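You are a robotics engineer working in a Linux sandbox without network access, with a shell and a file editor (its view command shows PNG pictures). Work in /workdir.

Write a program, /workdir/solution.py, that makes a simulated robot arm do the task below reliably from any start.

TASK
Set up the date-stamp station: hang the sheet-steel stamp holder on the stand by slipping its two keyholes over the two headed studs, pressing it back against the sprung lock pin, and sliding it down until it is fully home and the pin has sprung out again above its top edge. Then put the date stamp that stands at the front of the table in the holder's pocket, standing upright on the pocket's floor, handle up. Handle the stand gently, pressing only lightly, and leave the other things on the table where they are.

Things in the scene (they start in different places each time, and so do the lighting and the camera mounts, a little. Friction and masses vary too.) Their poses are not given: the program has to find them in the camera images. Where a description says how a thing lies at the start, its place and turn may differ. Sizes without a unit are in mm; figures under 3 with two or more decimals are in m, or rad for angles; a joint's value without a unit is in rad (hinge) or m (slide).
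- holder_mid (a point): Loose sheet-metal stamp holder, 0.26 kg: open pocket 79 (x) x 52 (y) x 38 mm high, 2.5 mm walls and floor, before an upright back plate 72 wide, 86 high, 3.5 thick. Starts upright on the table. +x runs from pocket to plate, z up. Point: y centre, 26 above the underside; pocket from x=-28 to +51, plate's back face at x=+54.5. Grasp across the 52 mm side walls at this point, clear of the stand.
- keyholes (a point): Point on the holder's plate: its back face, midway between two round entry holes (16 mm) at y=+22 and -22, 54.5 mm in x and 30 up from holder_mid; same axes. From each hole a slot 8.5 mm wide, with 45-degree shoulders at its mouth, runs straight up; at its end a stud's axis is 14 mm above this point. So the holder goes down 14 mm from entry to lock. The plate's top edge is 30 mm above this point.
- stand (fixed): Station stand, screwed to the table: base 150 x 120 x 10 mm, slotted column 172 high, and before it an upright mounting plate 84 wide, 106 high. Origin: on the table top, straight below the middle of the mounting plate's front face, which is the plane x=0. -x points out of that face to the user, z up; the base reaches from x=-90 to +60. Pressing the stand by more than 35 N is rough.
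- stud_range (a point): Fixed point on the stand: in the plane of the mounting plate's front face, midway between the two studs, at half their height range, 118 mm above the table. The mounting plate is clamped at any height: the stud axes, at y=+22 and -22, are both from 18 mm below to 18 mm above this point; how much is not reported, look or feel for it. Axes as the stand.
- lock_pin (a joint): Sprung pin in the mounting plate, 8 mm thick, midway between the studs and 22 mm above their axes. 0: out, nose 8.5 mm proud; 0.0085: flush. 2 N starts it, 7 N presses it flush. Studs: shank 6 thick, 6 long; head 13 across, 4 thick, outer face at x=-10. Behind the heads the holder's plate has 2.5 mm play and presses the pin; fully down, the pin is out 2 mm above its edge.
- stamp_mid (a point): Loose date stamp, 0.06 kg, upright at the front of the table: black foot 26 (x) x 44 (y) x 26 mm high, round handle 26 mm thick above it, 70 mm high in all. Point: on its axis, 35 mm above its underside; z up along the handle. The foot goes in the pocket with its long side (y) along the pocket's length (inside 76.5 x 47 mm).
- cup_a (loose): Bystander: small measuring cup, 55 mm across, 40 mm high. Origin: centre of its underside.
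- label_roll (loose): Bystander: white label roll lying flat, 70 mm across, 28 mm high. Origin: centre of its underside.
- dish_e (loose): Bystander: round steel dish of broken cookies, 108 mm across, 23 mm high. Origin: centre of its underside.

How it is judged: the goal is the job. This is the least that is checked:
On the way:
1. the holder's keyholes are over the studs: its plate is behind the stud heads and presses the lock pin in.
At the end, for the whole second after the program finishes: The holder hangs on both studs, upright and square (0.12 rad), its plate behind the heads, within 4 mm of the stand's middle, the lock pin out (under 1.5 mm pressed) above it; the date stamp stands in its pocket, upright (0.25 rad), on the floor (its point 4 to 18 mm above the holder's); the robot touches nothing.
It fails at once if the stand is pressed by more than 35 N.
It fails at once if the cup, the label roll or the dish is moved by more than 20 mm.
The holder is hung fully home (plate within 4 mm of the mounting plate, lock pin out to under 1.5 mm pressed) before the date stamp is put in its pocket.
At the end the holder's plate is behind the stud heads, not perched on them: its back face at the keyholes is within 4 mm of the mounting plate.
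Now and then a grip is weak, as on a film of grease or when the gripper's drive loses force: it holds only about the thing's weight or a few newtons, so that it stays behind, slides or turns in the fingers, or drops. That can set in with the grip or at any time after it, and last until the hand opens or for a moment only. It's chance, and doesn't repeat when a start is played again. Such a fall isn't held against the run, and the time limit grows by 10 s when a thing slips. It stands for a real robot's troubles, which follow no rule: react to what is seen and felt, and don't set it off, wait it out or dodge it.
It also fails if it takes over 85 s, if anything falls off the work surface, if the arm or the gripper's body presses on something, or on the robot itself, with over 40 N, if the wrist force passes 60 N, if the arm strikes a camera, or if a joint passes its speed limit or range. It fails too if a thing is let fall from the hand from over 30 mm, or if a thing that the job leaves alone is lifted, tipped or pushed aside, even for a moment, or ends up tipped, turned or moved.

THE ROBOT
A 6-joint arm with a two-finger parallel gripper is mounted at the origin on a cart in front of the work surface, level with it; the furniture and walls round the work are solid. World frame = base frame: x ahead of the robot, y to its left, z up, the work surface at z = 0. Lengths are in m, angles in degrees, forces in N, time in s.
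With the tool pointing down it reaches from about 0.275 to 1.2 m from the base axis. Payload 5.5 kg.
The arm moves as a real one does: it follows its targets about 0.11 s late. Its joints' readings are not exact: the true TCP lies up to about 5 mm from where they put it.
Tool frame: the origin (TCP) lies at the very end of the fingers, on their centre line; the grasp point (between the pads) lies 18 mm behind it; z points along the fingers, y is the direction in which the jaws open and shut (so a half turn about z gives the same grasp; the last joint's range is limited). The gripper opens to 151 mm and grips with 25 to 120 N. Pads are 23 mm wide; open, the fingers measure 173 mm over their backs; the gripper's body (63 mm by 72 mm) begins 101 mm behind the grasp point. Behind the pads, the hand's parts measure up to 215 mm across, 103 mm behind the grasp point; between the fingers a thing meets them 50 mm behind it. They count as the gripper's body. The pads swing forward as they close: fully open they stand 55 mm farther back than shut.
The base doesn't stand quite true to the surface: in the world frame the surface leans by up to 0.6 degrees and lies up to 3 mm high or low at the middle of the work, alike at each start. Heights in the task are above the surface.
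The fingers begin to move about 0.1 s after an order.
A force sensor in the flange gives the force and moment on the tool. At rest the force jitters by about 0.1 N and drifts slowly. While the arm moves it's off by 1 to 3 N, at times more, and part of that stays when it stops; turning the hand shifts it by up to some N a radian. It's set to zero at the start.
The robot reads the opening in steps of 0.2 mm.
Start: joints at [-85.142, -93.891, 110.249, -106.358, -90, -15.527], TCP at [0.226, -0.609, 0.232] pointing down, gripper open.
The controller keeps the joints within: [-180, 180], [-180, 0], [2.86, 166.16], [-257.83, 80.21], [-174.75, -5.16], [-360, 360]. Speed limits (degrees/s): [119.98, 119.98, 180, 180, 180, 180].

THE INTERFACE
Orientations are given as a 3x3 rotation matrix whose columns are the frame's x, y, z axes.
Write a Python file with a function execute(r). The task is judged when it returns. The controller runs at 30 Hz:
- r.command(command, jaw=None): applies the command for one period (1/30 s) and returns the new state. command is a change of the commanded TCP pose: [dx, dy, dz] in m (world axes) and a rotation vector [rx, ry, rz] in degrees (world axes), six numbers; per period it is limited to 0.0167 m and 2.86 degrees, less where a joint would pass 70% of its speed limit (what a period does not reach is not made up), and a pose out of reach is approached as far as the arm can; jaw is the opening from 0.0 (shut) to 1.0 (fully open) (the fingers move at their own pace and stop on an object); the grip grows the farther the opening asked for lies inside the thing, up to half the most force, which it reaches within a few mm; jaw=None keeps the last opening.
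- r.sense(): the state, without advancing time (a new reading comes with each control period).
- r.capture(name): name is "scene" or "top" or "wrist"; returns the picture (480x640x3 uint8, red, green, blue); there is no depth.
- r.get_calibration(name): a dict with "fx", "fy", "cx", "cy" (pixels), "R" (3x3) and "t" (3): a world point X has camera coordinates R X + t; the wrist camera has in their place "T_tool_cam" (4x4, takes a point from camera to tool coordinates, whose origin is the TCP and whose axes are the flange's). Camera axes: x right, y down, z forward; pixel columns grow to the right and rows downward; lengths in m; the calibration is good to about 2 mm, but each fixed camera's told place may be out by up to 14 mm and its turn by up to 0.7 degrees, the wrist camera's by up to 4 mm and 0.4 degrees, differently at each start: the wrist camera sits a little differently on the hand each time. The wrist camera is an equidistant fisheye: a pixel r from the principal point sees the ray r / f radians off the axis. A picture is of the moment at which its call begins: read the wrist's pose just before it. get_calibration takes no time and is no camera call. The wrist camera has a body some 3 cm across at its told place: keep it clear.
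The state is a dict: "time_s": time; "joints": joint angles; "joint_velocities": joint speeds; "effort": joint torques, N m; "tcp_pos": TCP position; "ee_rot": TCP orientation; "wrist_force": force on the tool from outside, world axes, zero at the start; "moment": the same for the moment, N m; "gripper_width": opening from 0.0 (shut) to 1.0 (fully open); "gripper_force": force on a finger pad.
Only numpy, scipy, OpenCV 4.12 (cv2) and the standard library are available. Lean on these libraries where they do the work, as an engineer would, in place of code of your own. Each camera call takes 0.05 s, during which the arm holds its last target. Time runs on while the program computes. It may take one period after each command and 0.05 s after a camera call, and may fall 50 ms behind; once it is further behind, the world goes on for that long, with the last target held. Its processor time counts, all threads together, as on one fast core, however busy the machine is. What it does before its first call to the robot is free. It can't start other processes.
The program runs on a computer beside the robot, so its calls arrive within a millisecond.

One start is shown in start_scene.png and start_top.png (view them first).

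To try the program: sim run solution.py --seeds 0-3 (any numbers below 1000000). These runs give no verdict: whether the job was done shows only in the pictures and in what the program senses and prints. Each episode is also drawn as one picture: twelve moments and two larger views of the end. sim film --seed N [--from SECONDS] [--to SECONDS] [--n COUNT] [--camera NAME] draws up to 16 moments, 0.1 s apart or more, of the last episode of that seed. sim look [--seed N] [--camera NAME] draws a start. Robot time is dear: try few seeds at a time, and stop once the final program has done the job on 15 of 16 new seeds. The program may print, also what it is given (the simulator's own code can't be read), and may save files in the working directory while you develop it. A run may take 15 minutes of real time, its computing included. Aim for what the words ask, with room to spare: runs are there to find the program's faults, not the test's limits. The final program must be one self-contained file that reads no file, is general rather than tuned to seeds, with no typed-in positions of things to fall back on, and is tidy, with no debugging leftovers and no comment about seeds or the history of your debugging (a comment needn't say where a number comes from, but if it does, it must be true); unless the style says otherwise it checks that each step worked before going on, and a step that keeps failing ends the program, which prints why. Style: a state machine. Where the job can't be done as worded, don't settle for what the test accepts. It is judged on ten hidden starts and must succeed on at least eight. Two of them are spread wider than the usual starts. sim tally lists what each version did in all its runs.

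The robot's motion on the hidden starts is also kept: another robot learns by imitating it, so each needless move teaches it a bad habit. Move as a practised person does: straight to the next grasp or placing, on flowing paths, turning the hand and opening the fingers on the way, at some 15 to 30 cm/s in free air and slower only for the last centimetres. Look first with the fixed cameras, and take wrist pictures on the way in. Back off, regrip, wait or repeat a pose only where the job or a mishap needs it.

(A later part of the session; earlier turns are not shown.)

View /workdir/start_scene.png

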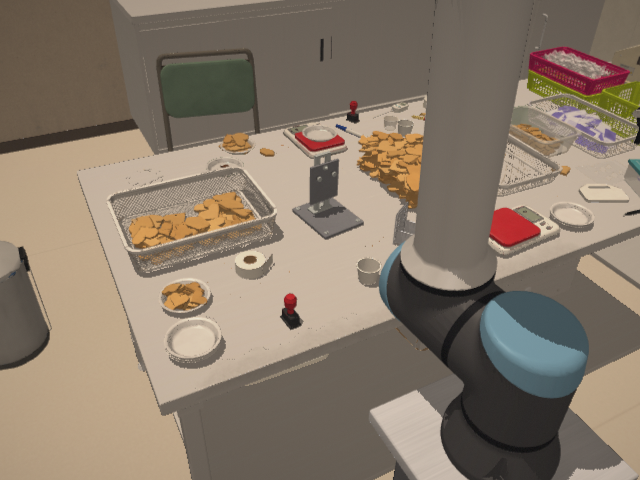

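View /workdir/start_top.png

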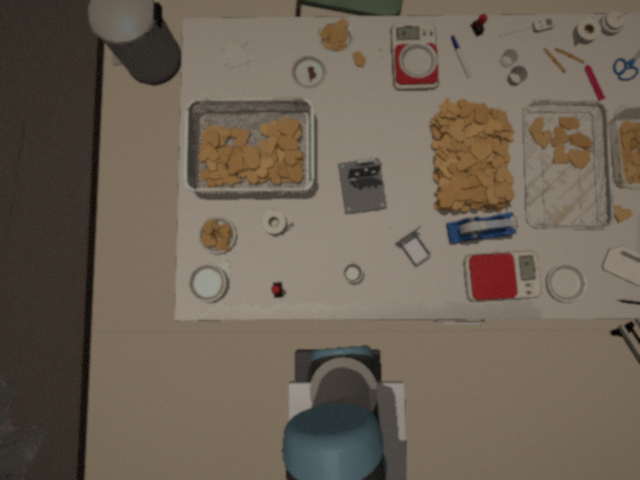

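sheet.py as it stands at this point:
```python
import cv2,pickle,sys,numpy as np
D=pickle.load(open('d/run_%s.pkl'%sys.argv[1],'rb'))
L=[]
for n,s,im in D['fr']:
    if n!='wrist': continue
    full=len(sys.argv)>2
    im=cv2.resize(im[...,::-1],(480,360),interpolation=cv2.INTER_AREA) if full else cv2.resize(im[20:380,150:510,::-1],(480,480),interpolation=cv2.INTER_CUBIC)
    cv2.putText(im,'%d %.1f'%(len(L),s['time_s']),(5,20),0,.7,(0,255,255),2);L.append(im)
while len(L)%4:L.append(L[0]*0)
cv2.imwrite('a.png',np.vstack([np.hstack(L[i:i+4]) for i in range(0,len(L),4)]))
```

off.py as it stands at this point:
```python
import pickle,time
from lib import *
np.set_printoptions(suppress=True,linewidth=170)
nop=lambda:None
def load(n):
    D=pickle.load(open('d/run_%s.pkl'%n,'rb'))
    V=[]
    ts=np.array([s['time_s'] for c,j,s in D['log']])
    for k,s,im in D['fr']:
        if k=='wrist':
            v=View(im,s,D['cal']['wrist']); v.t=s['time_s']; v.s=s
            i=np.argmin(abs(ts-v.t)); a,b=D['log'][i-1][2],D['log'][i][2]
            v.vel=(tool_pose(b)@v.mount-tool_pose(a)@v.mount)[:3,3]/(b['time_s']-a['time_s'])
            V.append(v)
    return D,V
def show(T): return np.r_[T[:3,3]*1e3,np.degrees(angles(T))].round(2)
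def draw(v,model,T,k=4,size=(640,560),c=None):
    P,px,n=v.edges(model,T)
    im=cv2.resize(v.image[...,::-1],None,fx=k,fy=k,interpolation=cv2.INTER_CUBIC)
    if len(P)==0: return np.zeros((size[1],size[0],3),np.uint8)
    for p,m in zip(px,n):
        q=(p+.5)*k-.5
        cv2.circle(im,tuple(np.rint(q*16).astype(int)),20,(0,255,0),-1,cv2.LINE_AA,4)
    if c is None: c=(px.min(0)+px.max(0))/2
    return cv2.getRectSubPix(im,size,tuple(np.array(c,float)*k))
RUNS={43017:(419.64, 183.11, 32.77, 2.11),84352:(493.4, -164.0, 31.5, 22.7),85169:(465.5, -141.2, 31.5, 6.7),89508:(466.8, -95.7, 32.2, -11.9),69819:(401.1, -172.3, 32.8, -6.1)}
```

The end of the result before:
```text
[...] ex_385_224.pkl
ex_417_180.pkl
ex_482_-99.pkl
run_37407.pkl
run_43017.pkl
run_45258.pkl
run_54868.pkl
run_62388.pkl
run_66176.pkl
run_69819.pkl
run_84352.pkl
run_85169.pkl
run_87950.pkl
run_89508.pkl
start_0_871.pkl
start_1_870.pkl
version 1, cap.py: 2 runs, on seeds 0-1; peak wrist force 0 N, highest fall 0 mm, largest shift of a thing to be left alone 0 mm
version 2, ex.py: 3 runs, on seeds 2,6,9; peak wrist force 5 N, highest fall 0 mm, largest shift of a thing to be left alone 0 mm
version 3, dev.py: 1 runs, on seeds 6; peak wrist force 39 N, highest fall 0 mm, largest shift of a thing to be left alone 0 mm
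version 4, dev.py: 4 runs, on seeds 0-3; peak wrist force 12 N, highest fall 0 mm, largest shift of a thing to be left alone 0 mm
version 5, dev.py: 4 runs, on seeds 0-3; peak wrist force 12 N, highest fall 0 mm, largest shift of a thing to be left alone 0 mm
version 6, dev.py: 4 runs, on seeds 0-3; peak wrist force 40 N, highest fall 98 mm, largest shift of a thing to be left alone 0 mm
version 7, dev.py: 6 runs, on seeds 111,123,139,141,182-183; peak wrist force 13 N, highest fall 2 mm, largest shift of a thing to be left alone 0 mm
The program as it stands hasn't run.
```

```bash
cd /workdir && sed -n 293,313p lib.py; sed -n 273,302p job.py
```

```bash
cd /workdir && python sheet.py 62388 && cp a.png b.png && python sheet.py 66176
```

View /workdir/b.png

```text
    def stand(self):
        base, plate = (-90, 60, 60, 1), (0, 25, 42, 0.7)
        return self.find(10 * MM, np.negative, [base, plate], [base], 110 * MM, np.arange(-36, 37, 6))

    def holder(self):
        def lines(gray):
            return cv2.morphologyEx(np.log(gray + 5), cv2.MORPH_BLACKHAT, np.ones((9, 9)))

        plate = (51, 57, 36, 1)
        pose = self.find(20 * MM, lines, [(-30, 53, 28, 1), (-24, 48, 22, -1), plate], [(-28, 51, 26, 1), plate],
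                         70 * MM, np.arange(-70, 71, 7))
        return None if pose is None else raised(pose, HOLDER_MID_HEIGHT)

    def room(self, holder):
        """Places on the table and their distance from the nearest thing, the holder aside."""
        log = np.log(cv2.GaussianBlur(self.map(10 * MM).mean(2), (0, 0), 1.0) + 5)
        smooth = (cv2.morphologyEx(log, cv2.MORPH_GRADIENT, np.ones((3, 3))) < 0.085).astype(np.uint8)
        footprint = apply(holder, np.array([(-40, -40, 0), (70, -58, 0), (70, 58, 0), (-40, 40, 0)]) * MM)
        cv2.fillConvexPoly(smooth, ((footprint[:, :2] - self.CORNER) / self.CELL).astype(np.int32), 1)
        room = cv2.distanceTransform(smooth, cv2.DIST_L2, 3) * self.CELL
        return self.CORNER + np.indices(room.shape)[::-1].reshape(2, -1).T * self.CELL, room.ravel()
    def let_go_of_holder(self):
        """Open, draw back and see that the holder hangs fully down with the lock pin out above it."""
        arm = self.arm
        arm.release(HOLDER_OPENING)
        arm.move(arm.pose @ frame((0, 0, -0.075)), seconds=0.8)
        arm.run(until_left=0.55)
        view = arm.look()
        self.holder, found = view.fit(HOLDER, self.hung(), (2, 2, 3), (2, 2, 2), arm.step, reaches=(4, 1.5))
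        spots = np.array([(x, y, 26) for y in (-9, 0, 9) for x in (-3, -4, -5)]) * MM
        left, pin, right = view.sample(view.project(apply(inv(view.pose) @ self.mount, spots)).reshape(3, 3, 2)).mean(1)
        log("hung", inv(self.mount) @ self.holder @ frame(KEYHOLES), found, pin / max(left, right))  #DBG
        if pin < (1.15 if self.felt_home else 1.6) * max(left, right):
            raise Mishap("the lock pin has not sprung out", self.regrip_on_studs)
        if found < 0.35 and not self.felt_home:
            raise Mishap("the holder is not seen on the stand", self.regrip_on_studs)
        arm.run(until_left=0.35)
        return self.pick_stamp

    # ---- placing the stamp

    def stamp_grasp(self):
        """Straight down on the knob, with the jaws across the foot's short side."""
        ahead = angles(self.mount)[0]
        yaw = ahead + (angles(self.stamp)[0] - ahead + np.pi / 2) % np.pi - np.pi / 2
        return frame(self.stamp[:3, 3] + [0, 0, STAMP_TCP_HEIGHT], yaw) @ DOWN

    def pocket(self):
        """The stamp's pose when it stands in the hung holder."""
        return self.hung() @ frame(POCKET_SPOT)
```

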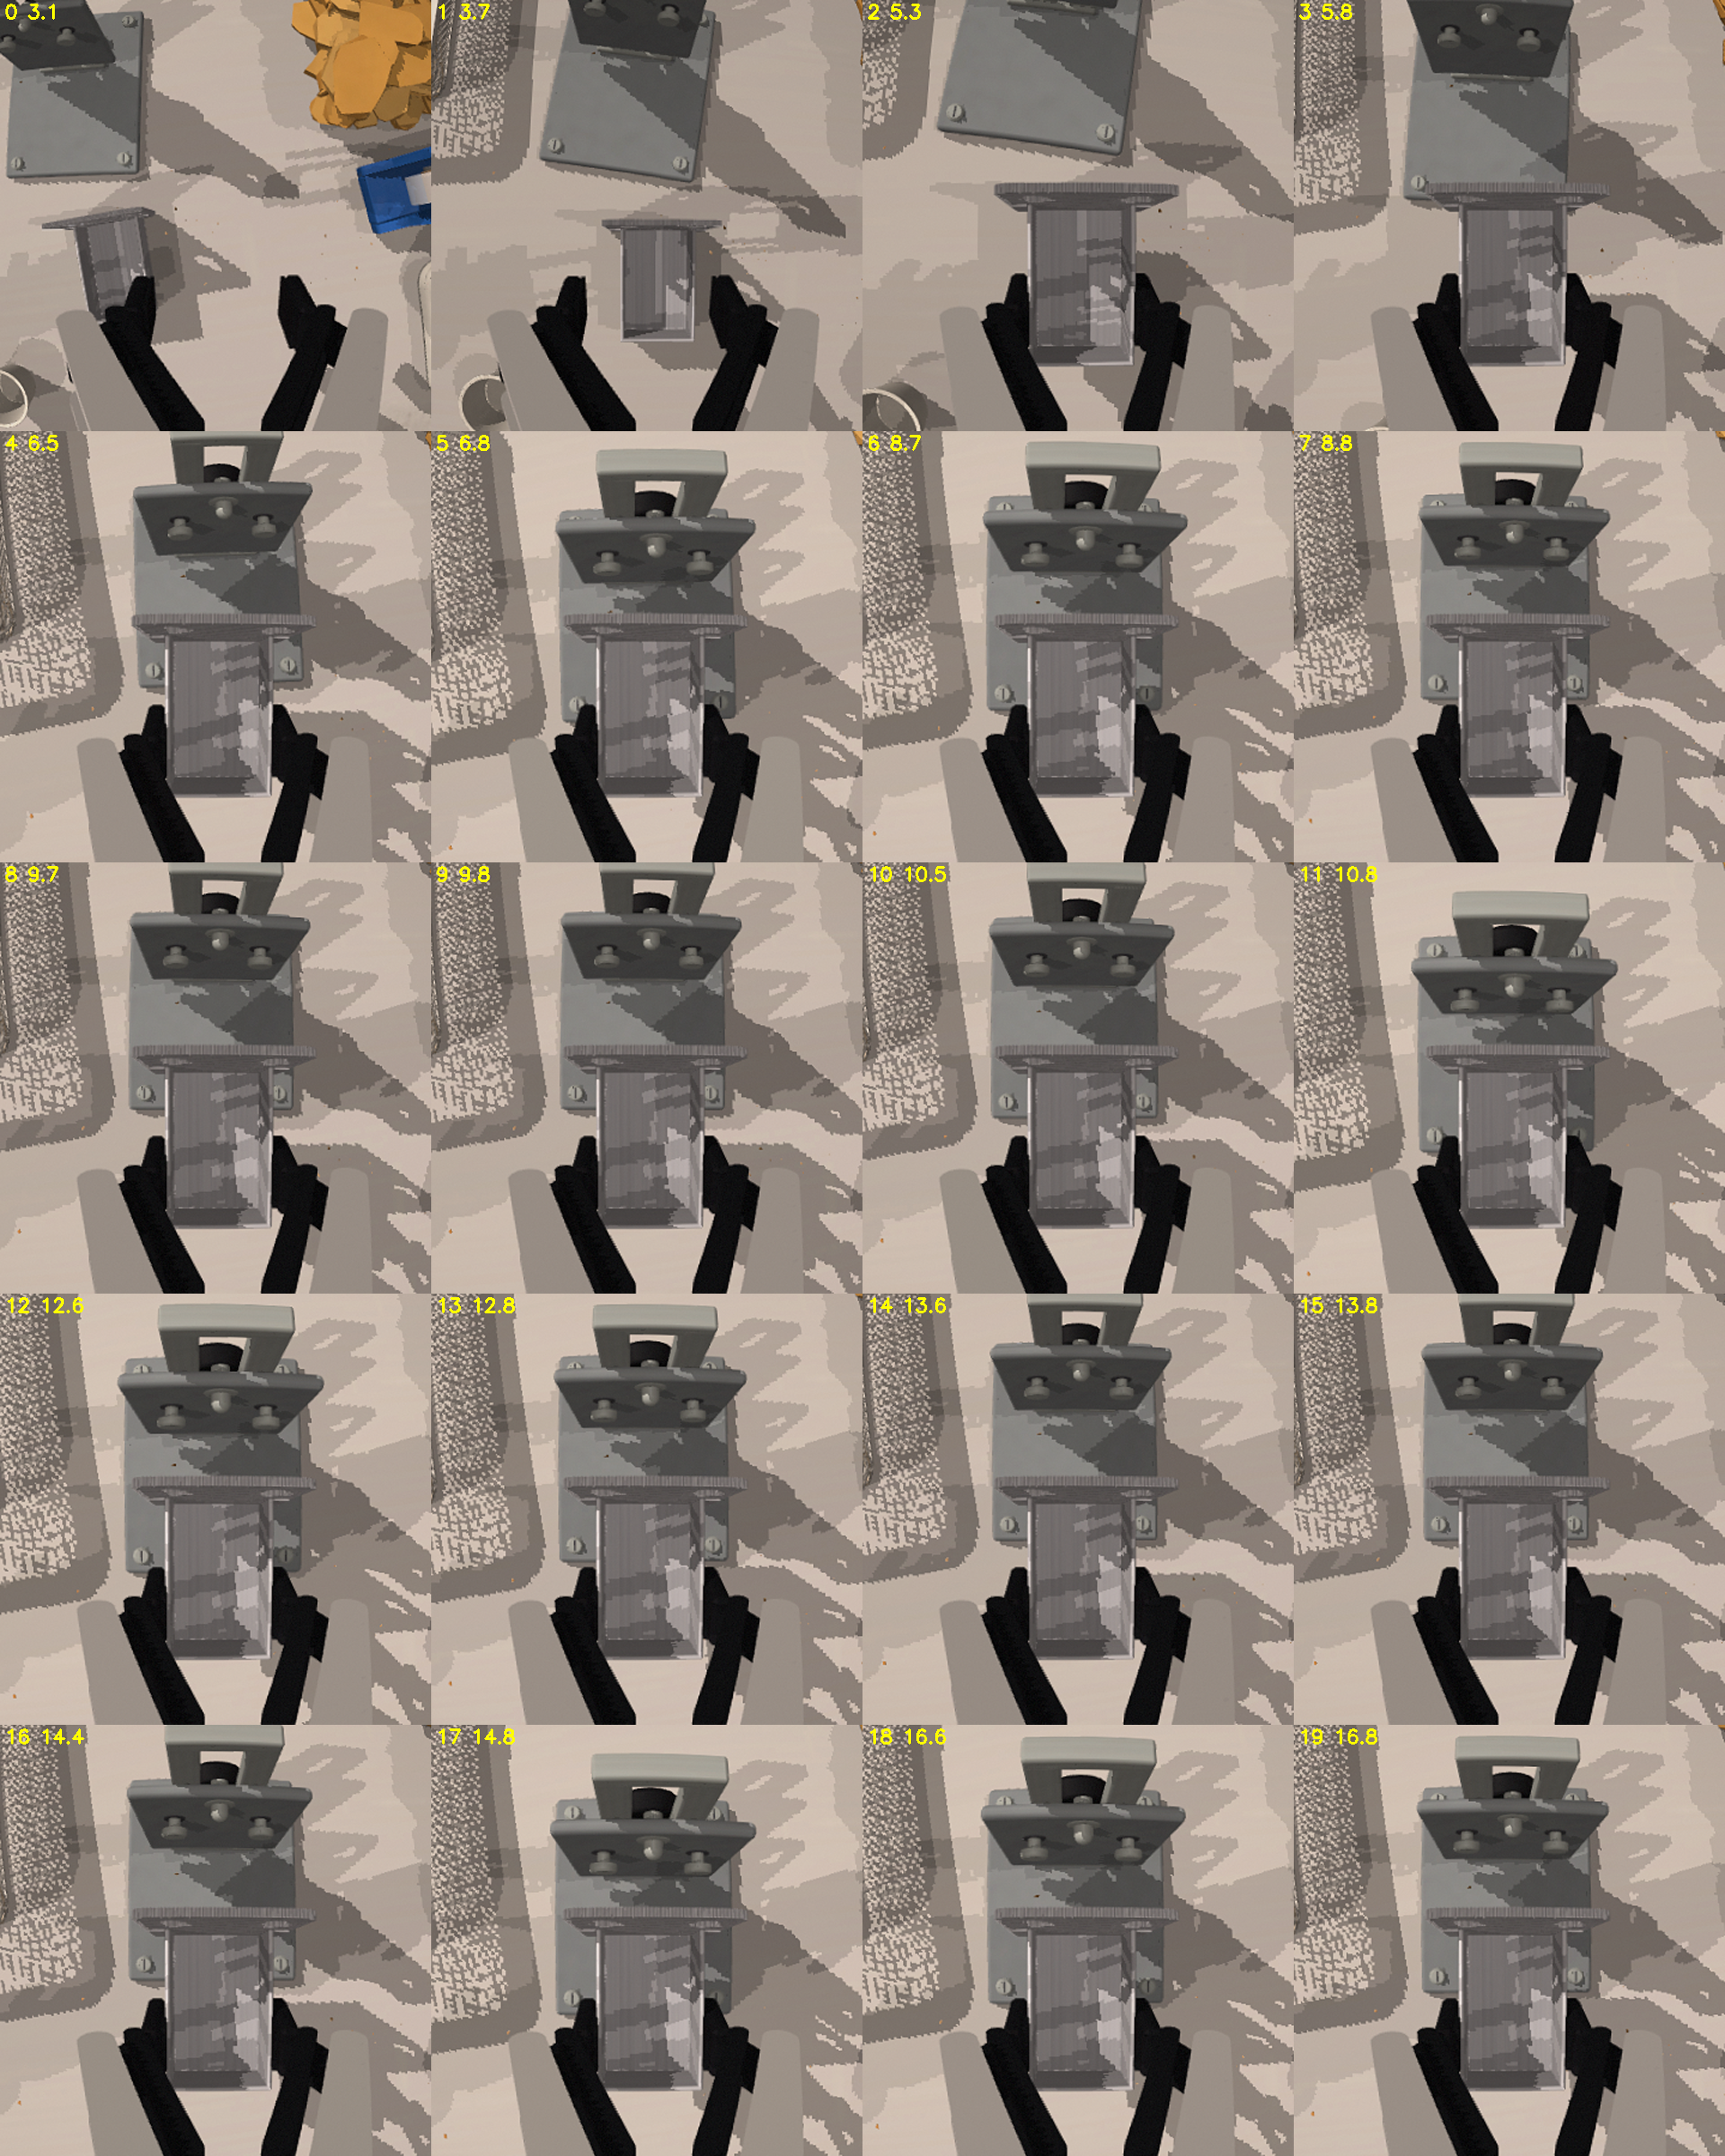

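```bash
cd /workdir && cat > t11.py <<'E'
from off import *
import sys
from job_stub import *
ids=[84352,85169,89508,69819,87950,62388,45258,37407,66176,54868]
def hold(V):
    g=V[1].tool
    # rough holder from grasp pose
    return None
for n in ids:
    D,V=load(n)
    # grasp pose: first time force >15
    s=next(s for c,j,s in D['log'] if s['gripper_force']>15)
    T=tool_pose(s)
    tilt=np.arccos(-T[2,2])
    H=T@inv(hand((0,0,2*MM),0,tilt))
    out=[]
    for k in (0,1):
        _,p=V[k].search(HOLDER,turned(H,(-2,0,2)),12)
        for sl in (0.8,0.2):
            p0=frame(p[:3,3],angles(p)[0])
            q,f=V[k].fit(HOLDER,p0,(6,6,6),(sl,sl,3))
            print(n,k,sl,show(q),round(f,2))
    held=inv(T@V[0].mount)@q
    for k in (2,3,4,5):
        v=V[k]; b=v.pose@held
        sc,p=v.search(HOLDER,[b@frame(pitch=a*DEG) for a in range(-6,7,2)],8)
        sl=((3,3,3),(1,2,2)) if k==2 else ((2,2,.3),(.3,2,.3))
        p,f=v.fit(HOLDER,p,*sl,reaches=(3,1.5))
        p1,f1=v.fit(HOLDER,b,*sl,reaches=(1.5,1.5))
        print('   ',k,round(sc,2),show(inv(b)@p),round(f,2),'  keep',show(inv(b)@p1),round(f1,2))
        if k==2: held=inv(v.pose)@p
E
cat > job_stub.py <<'E'
exec(open('lib.py').read()+open('job.py').read())
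E
python t11.py
```

```text
84352 0 0.8 [ 491.45 -163.12   30.2    23.23    0.74    0.57] 0.82
84352 0 0.2 [ 491.6  -163.2    30.77   23.09    0.4     0.29] 0.8
84352 1 0.8 [ 492.37 -164.45   29.69   23.37    0.9    -0.04] 0.92
84352 1 0.2 [ 492.59 -164.26   30.75   23.41    0.5    -0.05] 0.89
    2 0.83 [ 0.32 -1.18 -2.01  0.27  2.8   0.32] 0.95   keep [ 0.34 -1.18 -1.8   0.32  2.73  0.35] 0.92
    3 0.88 [ 0.01 -0.01 -0.03  0.01 -0.02  0.01] 0.95   keep [ 0.02 -0.02 -0.04  0.01 -0.02  0.01] 0.94
    4 0.11 [-4.38 -1.24 -0.17 -0.   -4.87  0.12] 0.12   keep [-0.24 -1.08  0.01 -0.08 -1.37  0.13] 0.08
    5 0.2 [-5.22 -4.94 -0.15 -0.06  1.53 -0.18] 0.23   keep [-0.01 -0.15  0.02  0.04  0.5   0.02] 0.02
85169 0 0.8 [ 465.15 -141.07   30.25    6.62    0.67   -0.4 ] 0.99
85169 0 0.2 [ 465.23 -141.18   31.01    6.64    0.33   -0.17] 0.97
85169 1 0.8 [ 465.06 -141.96   29.59    6.7     0.74   -0.83] 0.97
85169 1 0.2 [ 465.17 -141.71   30.57    6.75    0.43   -0.39] 0.92
    2 0.87 [ 0.67  2.2  -1.67  0.12  3.18 -0.44] 0.99   keep [-0.55 -0.39 -1.62  0.07  0.53 -0.23] 0.33
    3 0.92 [ 0.02 -0.   -0.01  0.01 -0.01  0.01] 0.98   keep [ 0.01 -0.01 -0.    0.01 -0.01  0.01] 0.97
    4 0.93 [-0.02  0.   -0.01  0.01  0.02  0.01] 0.97   keep [-0.02 -0.   -0.01  0.01  0.02  0.  ] 0.97
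    5 0.92 [ 0.03  0.01  0.03  0.   -0.    0.01] 0.97   keep [ 0.02  0.01  0.03  0.   -0.    0.01] 0.97
89508 0 0.8 [467.86 -96.23  29.25 -11.83   0.21   0.13] 0.93
89508 0 0.2 [467.99 -96.18  28.8  -11.83   0.1    0.02] 0.93
89508 1 0.8 [467.35 -97.07  29.24 -11.85   0.47  -0.32] 0.77
89508 1 0.2 [467.5  -97.04  29.35 -11.88   0.2   -0.22] 0.85
    2 0.86 [ 0.76 -0.94 -0.7   0.35  0.25 -0.34] 0.9   keep [ 0.76 -0.93 -0.69  0.35  0.25 -0.37] 0.91
    3 0.91 [-0.01  0.04  0.08 -0.02  0.    0.  ] 0.92   keep [-0.01  0.05  0.09 -0.02 -0.    0.  ] 0.92
    4 0.89 [-0.   -0.01  0.03 -0.03  0.   -0.01] 0.9   keep [-0.   -0.    0.05 -0.02  0.   -0.01] 0.9
    5 0.89 [-0.   -0.01  0.07 -0.03  0.   -0.01] 0.91   keep [-0.   -0.01  0.08 -0.02  0.   -0.  ] 0.91
69819 0 0.8 [ 399.68 -172.72   32.34   -6.31    0.6    -0.25] 0.93
69819 0 0.2 [ 399.83 -172.94   32.89   -6.3     0.32   -0.06] 0.91
69819 1 0.8 [ 399.69 -172.7    32.52   -6.18    0.71   -0.27] 0.96
69819 1 0.2 [ 399.97 -172.72   33.35   -6.15    0.32   -0.17] 0.89
    2 0.84 [ 0.62 -0.2  -1.61 -0.09  0.45 -0.27] 0.87   keep [ 0.62 -0.19 -1.59 -0.08  0.45 -0.26] 0.86
    3 0.86 [ 0.05 -0.03 -0.04 -0.01 -0.03 -0.05] 0.87   keep [ 0.04 -0.02 -0.03 -0.01 -0.03 -0.06] 0.88
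    4 0.86 [ 0.01 -0.05  0.   -0.01 -0.01 -0.07] 0.86   keep [ 0.01 -0.04  0.02 -0.01 -0.02 -0.08] 0.87
    5 0.86 [ 0.04 -0.05 -0.03 -0.01 -0.03 -0.08] 0.87   keep [ 0.05 -0.04 -0.01 -0.01 -0.04 -0.09] 0.88
87950 0 0.8 [424.24 170.89  29.22  35.77   0.5   -0.25] 0.99
87950 0 0.2 [424.38 170.84  29.57  35.76   0.25  -0.11] 0.99
87950 1 0.8 [425.2  171.24  29.32  35.81   0.45  -0.37] 0.95
87950 1 0.2 [425.32 171.26  30.31  35.84   0.22  -0.13] 0.96
    2 0.79 [ 0.65 -0.92 -1.04  0.59  0.33 -0.17] 0.91   keep [ 0.66 -0.93 -1.06  0.6   0.32 -0.17] 0.91
    3 0.8 [-0.04  0.01  0.09 -0.04  0.01 -0.02] 0.84   keep [-0.02  0.    0.08 -0.03 -0.   -0.01] 0.84
    4 0.8 [-0.03  0.02 -0.01 -0.04  0.03  0.03] 0.85   keep [-0.02  0.01  0.   -0.03  0.03  0.04] 0.84
    5 0.8 [-0.05  0.04  0.19  0.01  0.01 -0.04] 0.83   keep [-0.02  0.    0.   -0.02  0.03  0.04] 0.84
62388 0 0.8 [523.15 -77.48  31.69  -0.31   0.63  -0.39] 0.98
62388 0 0.2 [523.36 -77.71  32.52  -0.33   0.3   -0.09] 0.96
62388 1 0.8 [523.78 -77.59  30.84  -0.2    0.17  -0.74] 0.82
62388 1 0.2 [523.8  -77.63  30.8   -0.1    0.14  -0.47] 0.9
    2 0.83 [ 0.12  0.27  0.1  -0.07  0.33 -0.07] 0.89   keep [ 0.11  0.29  0.12 -0.07  0.34 -0.03] 0.89
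    3 0.61 [-1.29  0.14  0.19  0.08 -2.59 -0.  ] 0.7   keep [-0.03  0.05 -0.11 -0.15 -0.06  0.21] 0.69
    4 0.62 [-1.25  0.07  0.05 -0.05 -2.54  0.22] 0.68   keep [-0.05  0.09  0.07 -0.09 -0.08  0.02] 0.73
    5 0.62 [-1.28  0.3   0.38  0.15 -2.61 -0.47] 0.7   keep [-0.05  0.03 -0.07 -0.13 -0.06  0.2 ] 0.68
45258 0 0.8 [413.41 -63.53  31.79  -2.77   0.55  -0.52] 0.97
45258 0 0.2 [413.54 -63.75  32.64  -2.8    0.27  -0.18] 0.97
45258 1 0.8 [413.84 -63.34  31.69  -2.73   0.34  -0.82] 0.97
45258 1 0.2 [413.96 -63.35  32.47  -2.67   0.16  -0.44] 0.95
    2 0.9 [ 0.35  0.33 -1.28 -0.06  0.41 -0.42] 0.9   keep [ 0.34  0.31 -1.34 -0.06  0.43 -0.49] 0.91
    3 0.82 [ 0.04 -0.01  0.05  0.03  0.01  0.01] 0.82   keep [0.04 0.01 0.07 0.02 0.01 0.03] 0.82
    4 0.81 [ 0.07  0.09  0.41  0.07 -0.11 -0.17] 0.8   keep [ 0.03  0.01  0.07  0.01 -0.01  0.02] 0.81
    5 0.8 [ 0.09  0.07  0.45  0.1  -0.1  -0.14] 0.8   keep [ 0.07  0.01  0.23  0.04 -0.04  0.03] 0.83
37407 0 0.8 [441.08 -93.93  32.95   0.5    0.77  -0.34] 0.86
37407 0 0.2 [441.38 -94.01  32.96   0.59   0.34  -0.13] 0.85
37407 1 0.8 [441.53 -94.24  31.84   0.62   0.85  -0.67] 0.82
37407 1 0.2 [441.92 -94.22  33.51   0.65   0.16  -0.26] 0.71
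    2 0.7 [ 1.03 -1.36 -1.61  0.65  0.68 -0.43] 0.86   keep [ 1.   -1.38 -1.59  0.67  0.68 -0.44] 0.73
    3 0.53 [ 0.02  0.02  0.05  0.04 -0.04  0.01] 0.71   keep [ 0.04  0.01 -0.01  0.01 -0.01  0.02] 0.71
    4 0.73 [ 0.02 -0.02 -0.18 -0.04  0.07  0.13] 0.87   keep [ 0.02 -0.02 -0.18 -0.03  0.06  0.12] 0.87
    5 0.78 [ 0.02 -0.02 -0.2  -0.04  0.06  0.13] 0.89   keep [ 0.02 -0.01 -0.19 -0.04  0.06  0.13] 0.89
66176 0 0.8 [461.17  56.03  17.65  -1.48   0.61  -0.57] 0.9
66176 0 0.2 [461.22  55.64  19.3   -1.46   0.29  -0.07] 0.86
66176 1 0.8 [461.01  51.82  29.33  -1.62   0.28  -0.72] 0.89
66176 1 0.2 [461.04  51.81  29.46  -1.54   0.21  -0.41] 0.95
    2 0.92 [ 0.64 -2.13 -0.07 -0.07  2.42 -0.3 ] 0.97   keep [-0.6   0.23 -1.29 -0.15  0.13  0.23] 0.33
    3 0.91 [ 0.01 -0.01  0.12 -0.01 -0.02 -0.  ] 0.97   keep [ 0.01 -0.02  0.11 -0.01 -0.03 -0.01] 0.97
    4 0.91 [-0.02 -0.01  0.02 -0.01  0.05 -0.03] 0.97   keep [-0.02 -0.02  0.02 -0.01  0.04 -0.04] 0.97
    5 0.91 [-0.01 -0.01  0.   -0.    0.03 -0.02] 0.96   keep [-0.01 -0.02  0.   -0.01  0.02 -0.04] 0.96
54868 0 0.8 [ 491.98 -126.88   29.94    4.2     0.79   -0.44] 0.95
54868 0 0.2 [ 492.31 -127.     30.34    4.22    0.37   -0.14] 0.91
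54868 1 0.8 [ 492.38 -127.12   30.04    4.34    0.49   -0.6 ] 0.97
54868 1 0.2 [ 492.51 -127.09   30.49    4.4     0.31   -0.36] 0.97
    2 0.86 [ 0.83  1.52 -1.01 -0.29  0.45 -0.26] 0.93   keep [ 0.77 -0.92 -1.53 -0.25  0.47 -0.34] 0.4
    3 0.75 [ 0.02  0.01 -0.01 -0.01  0.04  0.  ] 0.84   keep [ 0.03  0.01  0.   -0.01  0.03 -0.01] 0.84
    4 0.75 [ 0.06  0.06  0.23 -0.03 -0.07 -0.07] 0.84   keep [ 0.04  0.07  0.22 -0.03 -0.05 -0.09] 0.82
    5 0.81 [ 0.03 -0.04 -0.01 -0.01  0.    0.  ] 0.86   keep [ 0.02 -0.04 -0.03 -0.01  0.01  0.  ] 0.86
```

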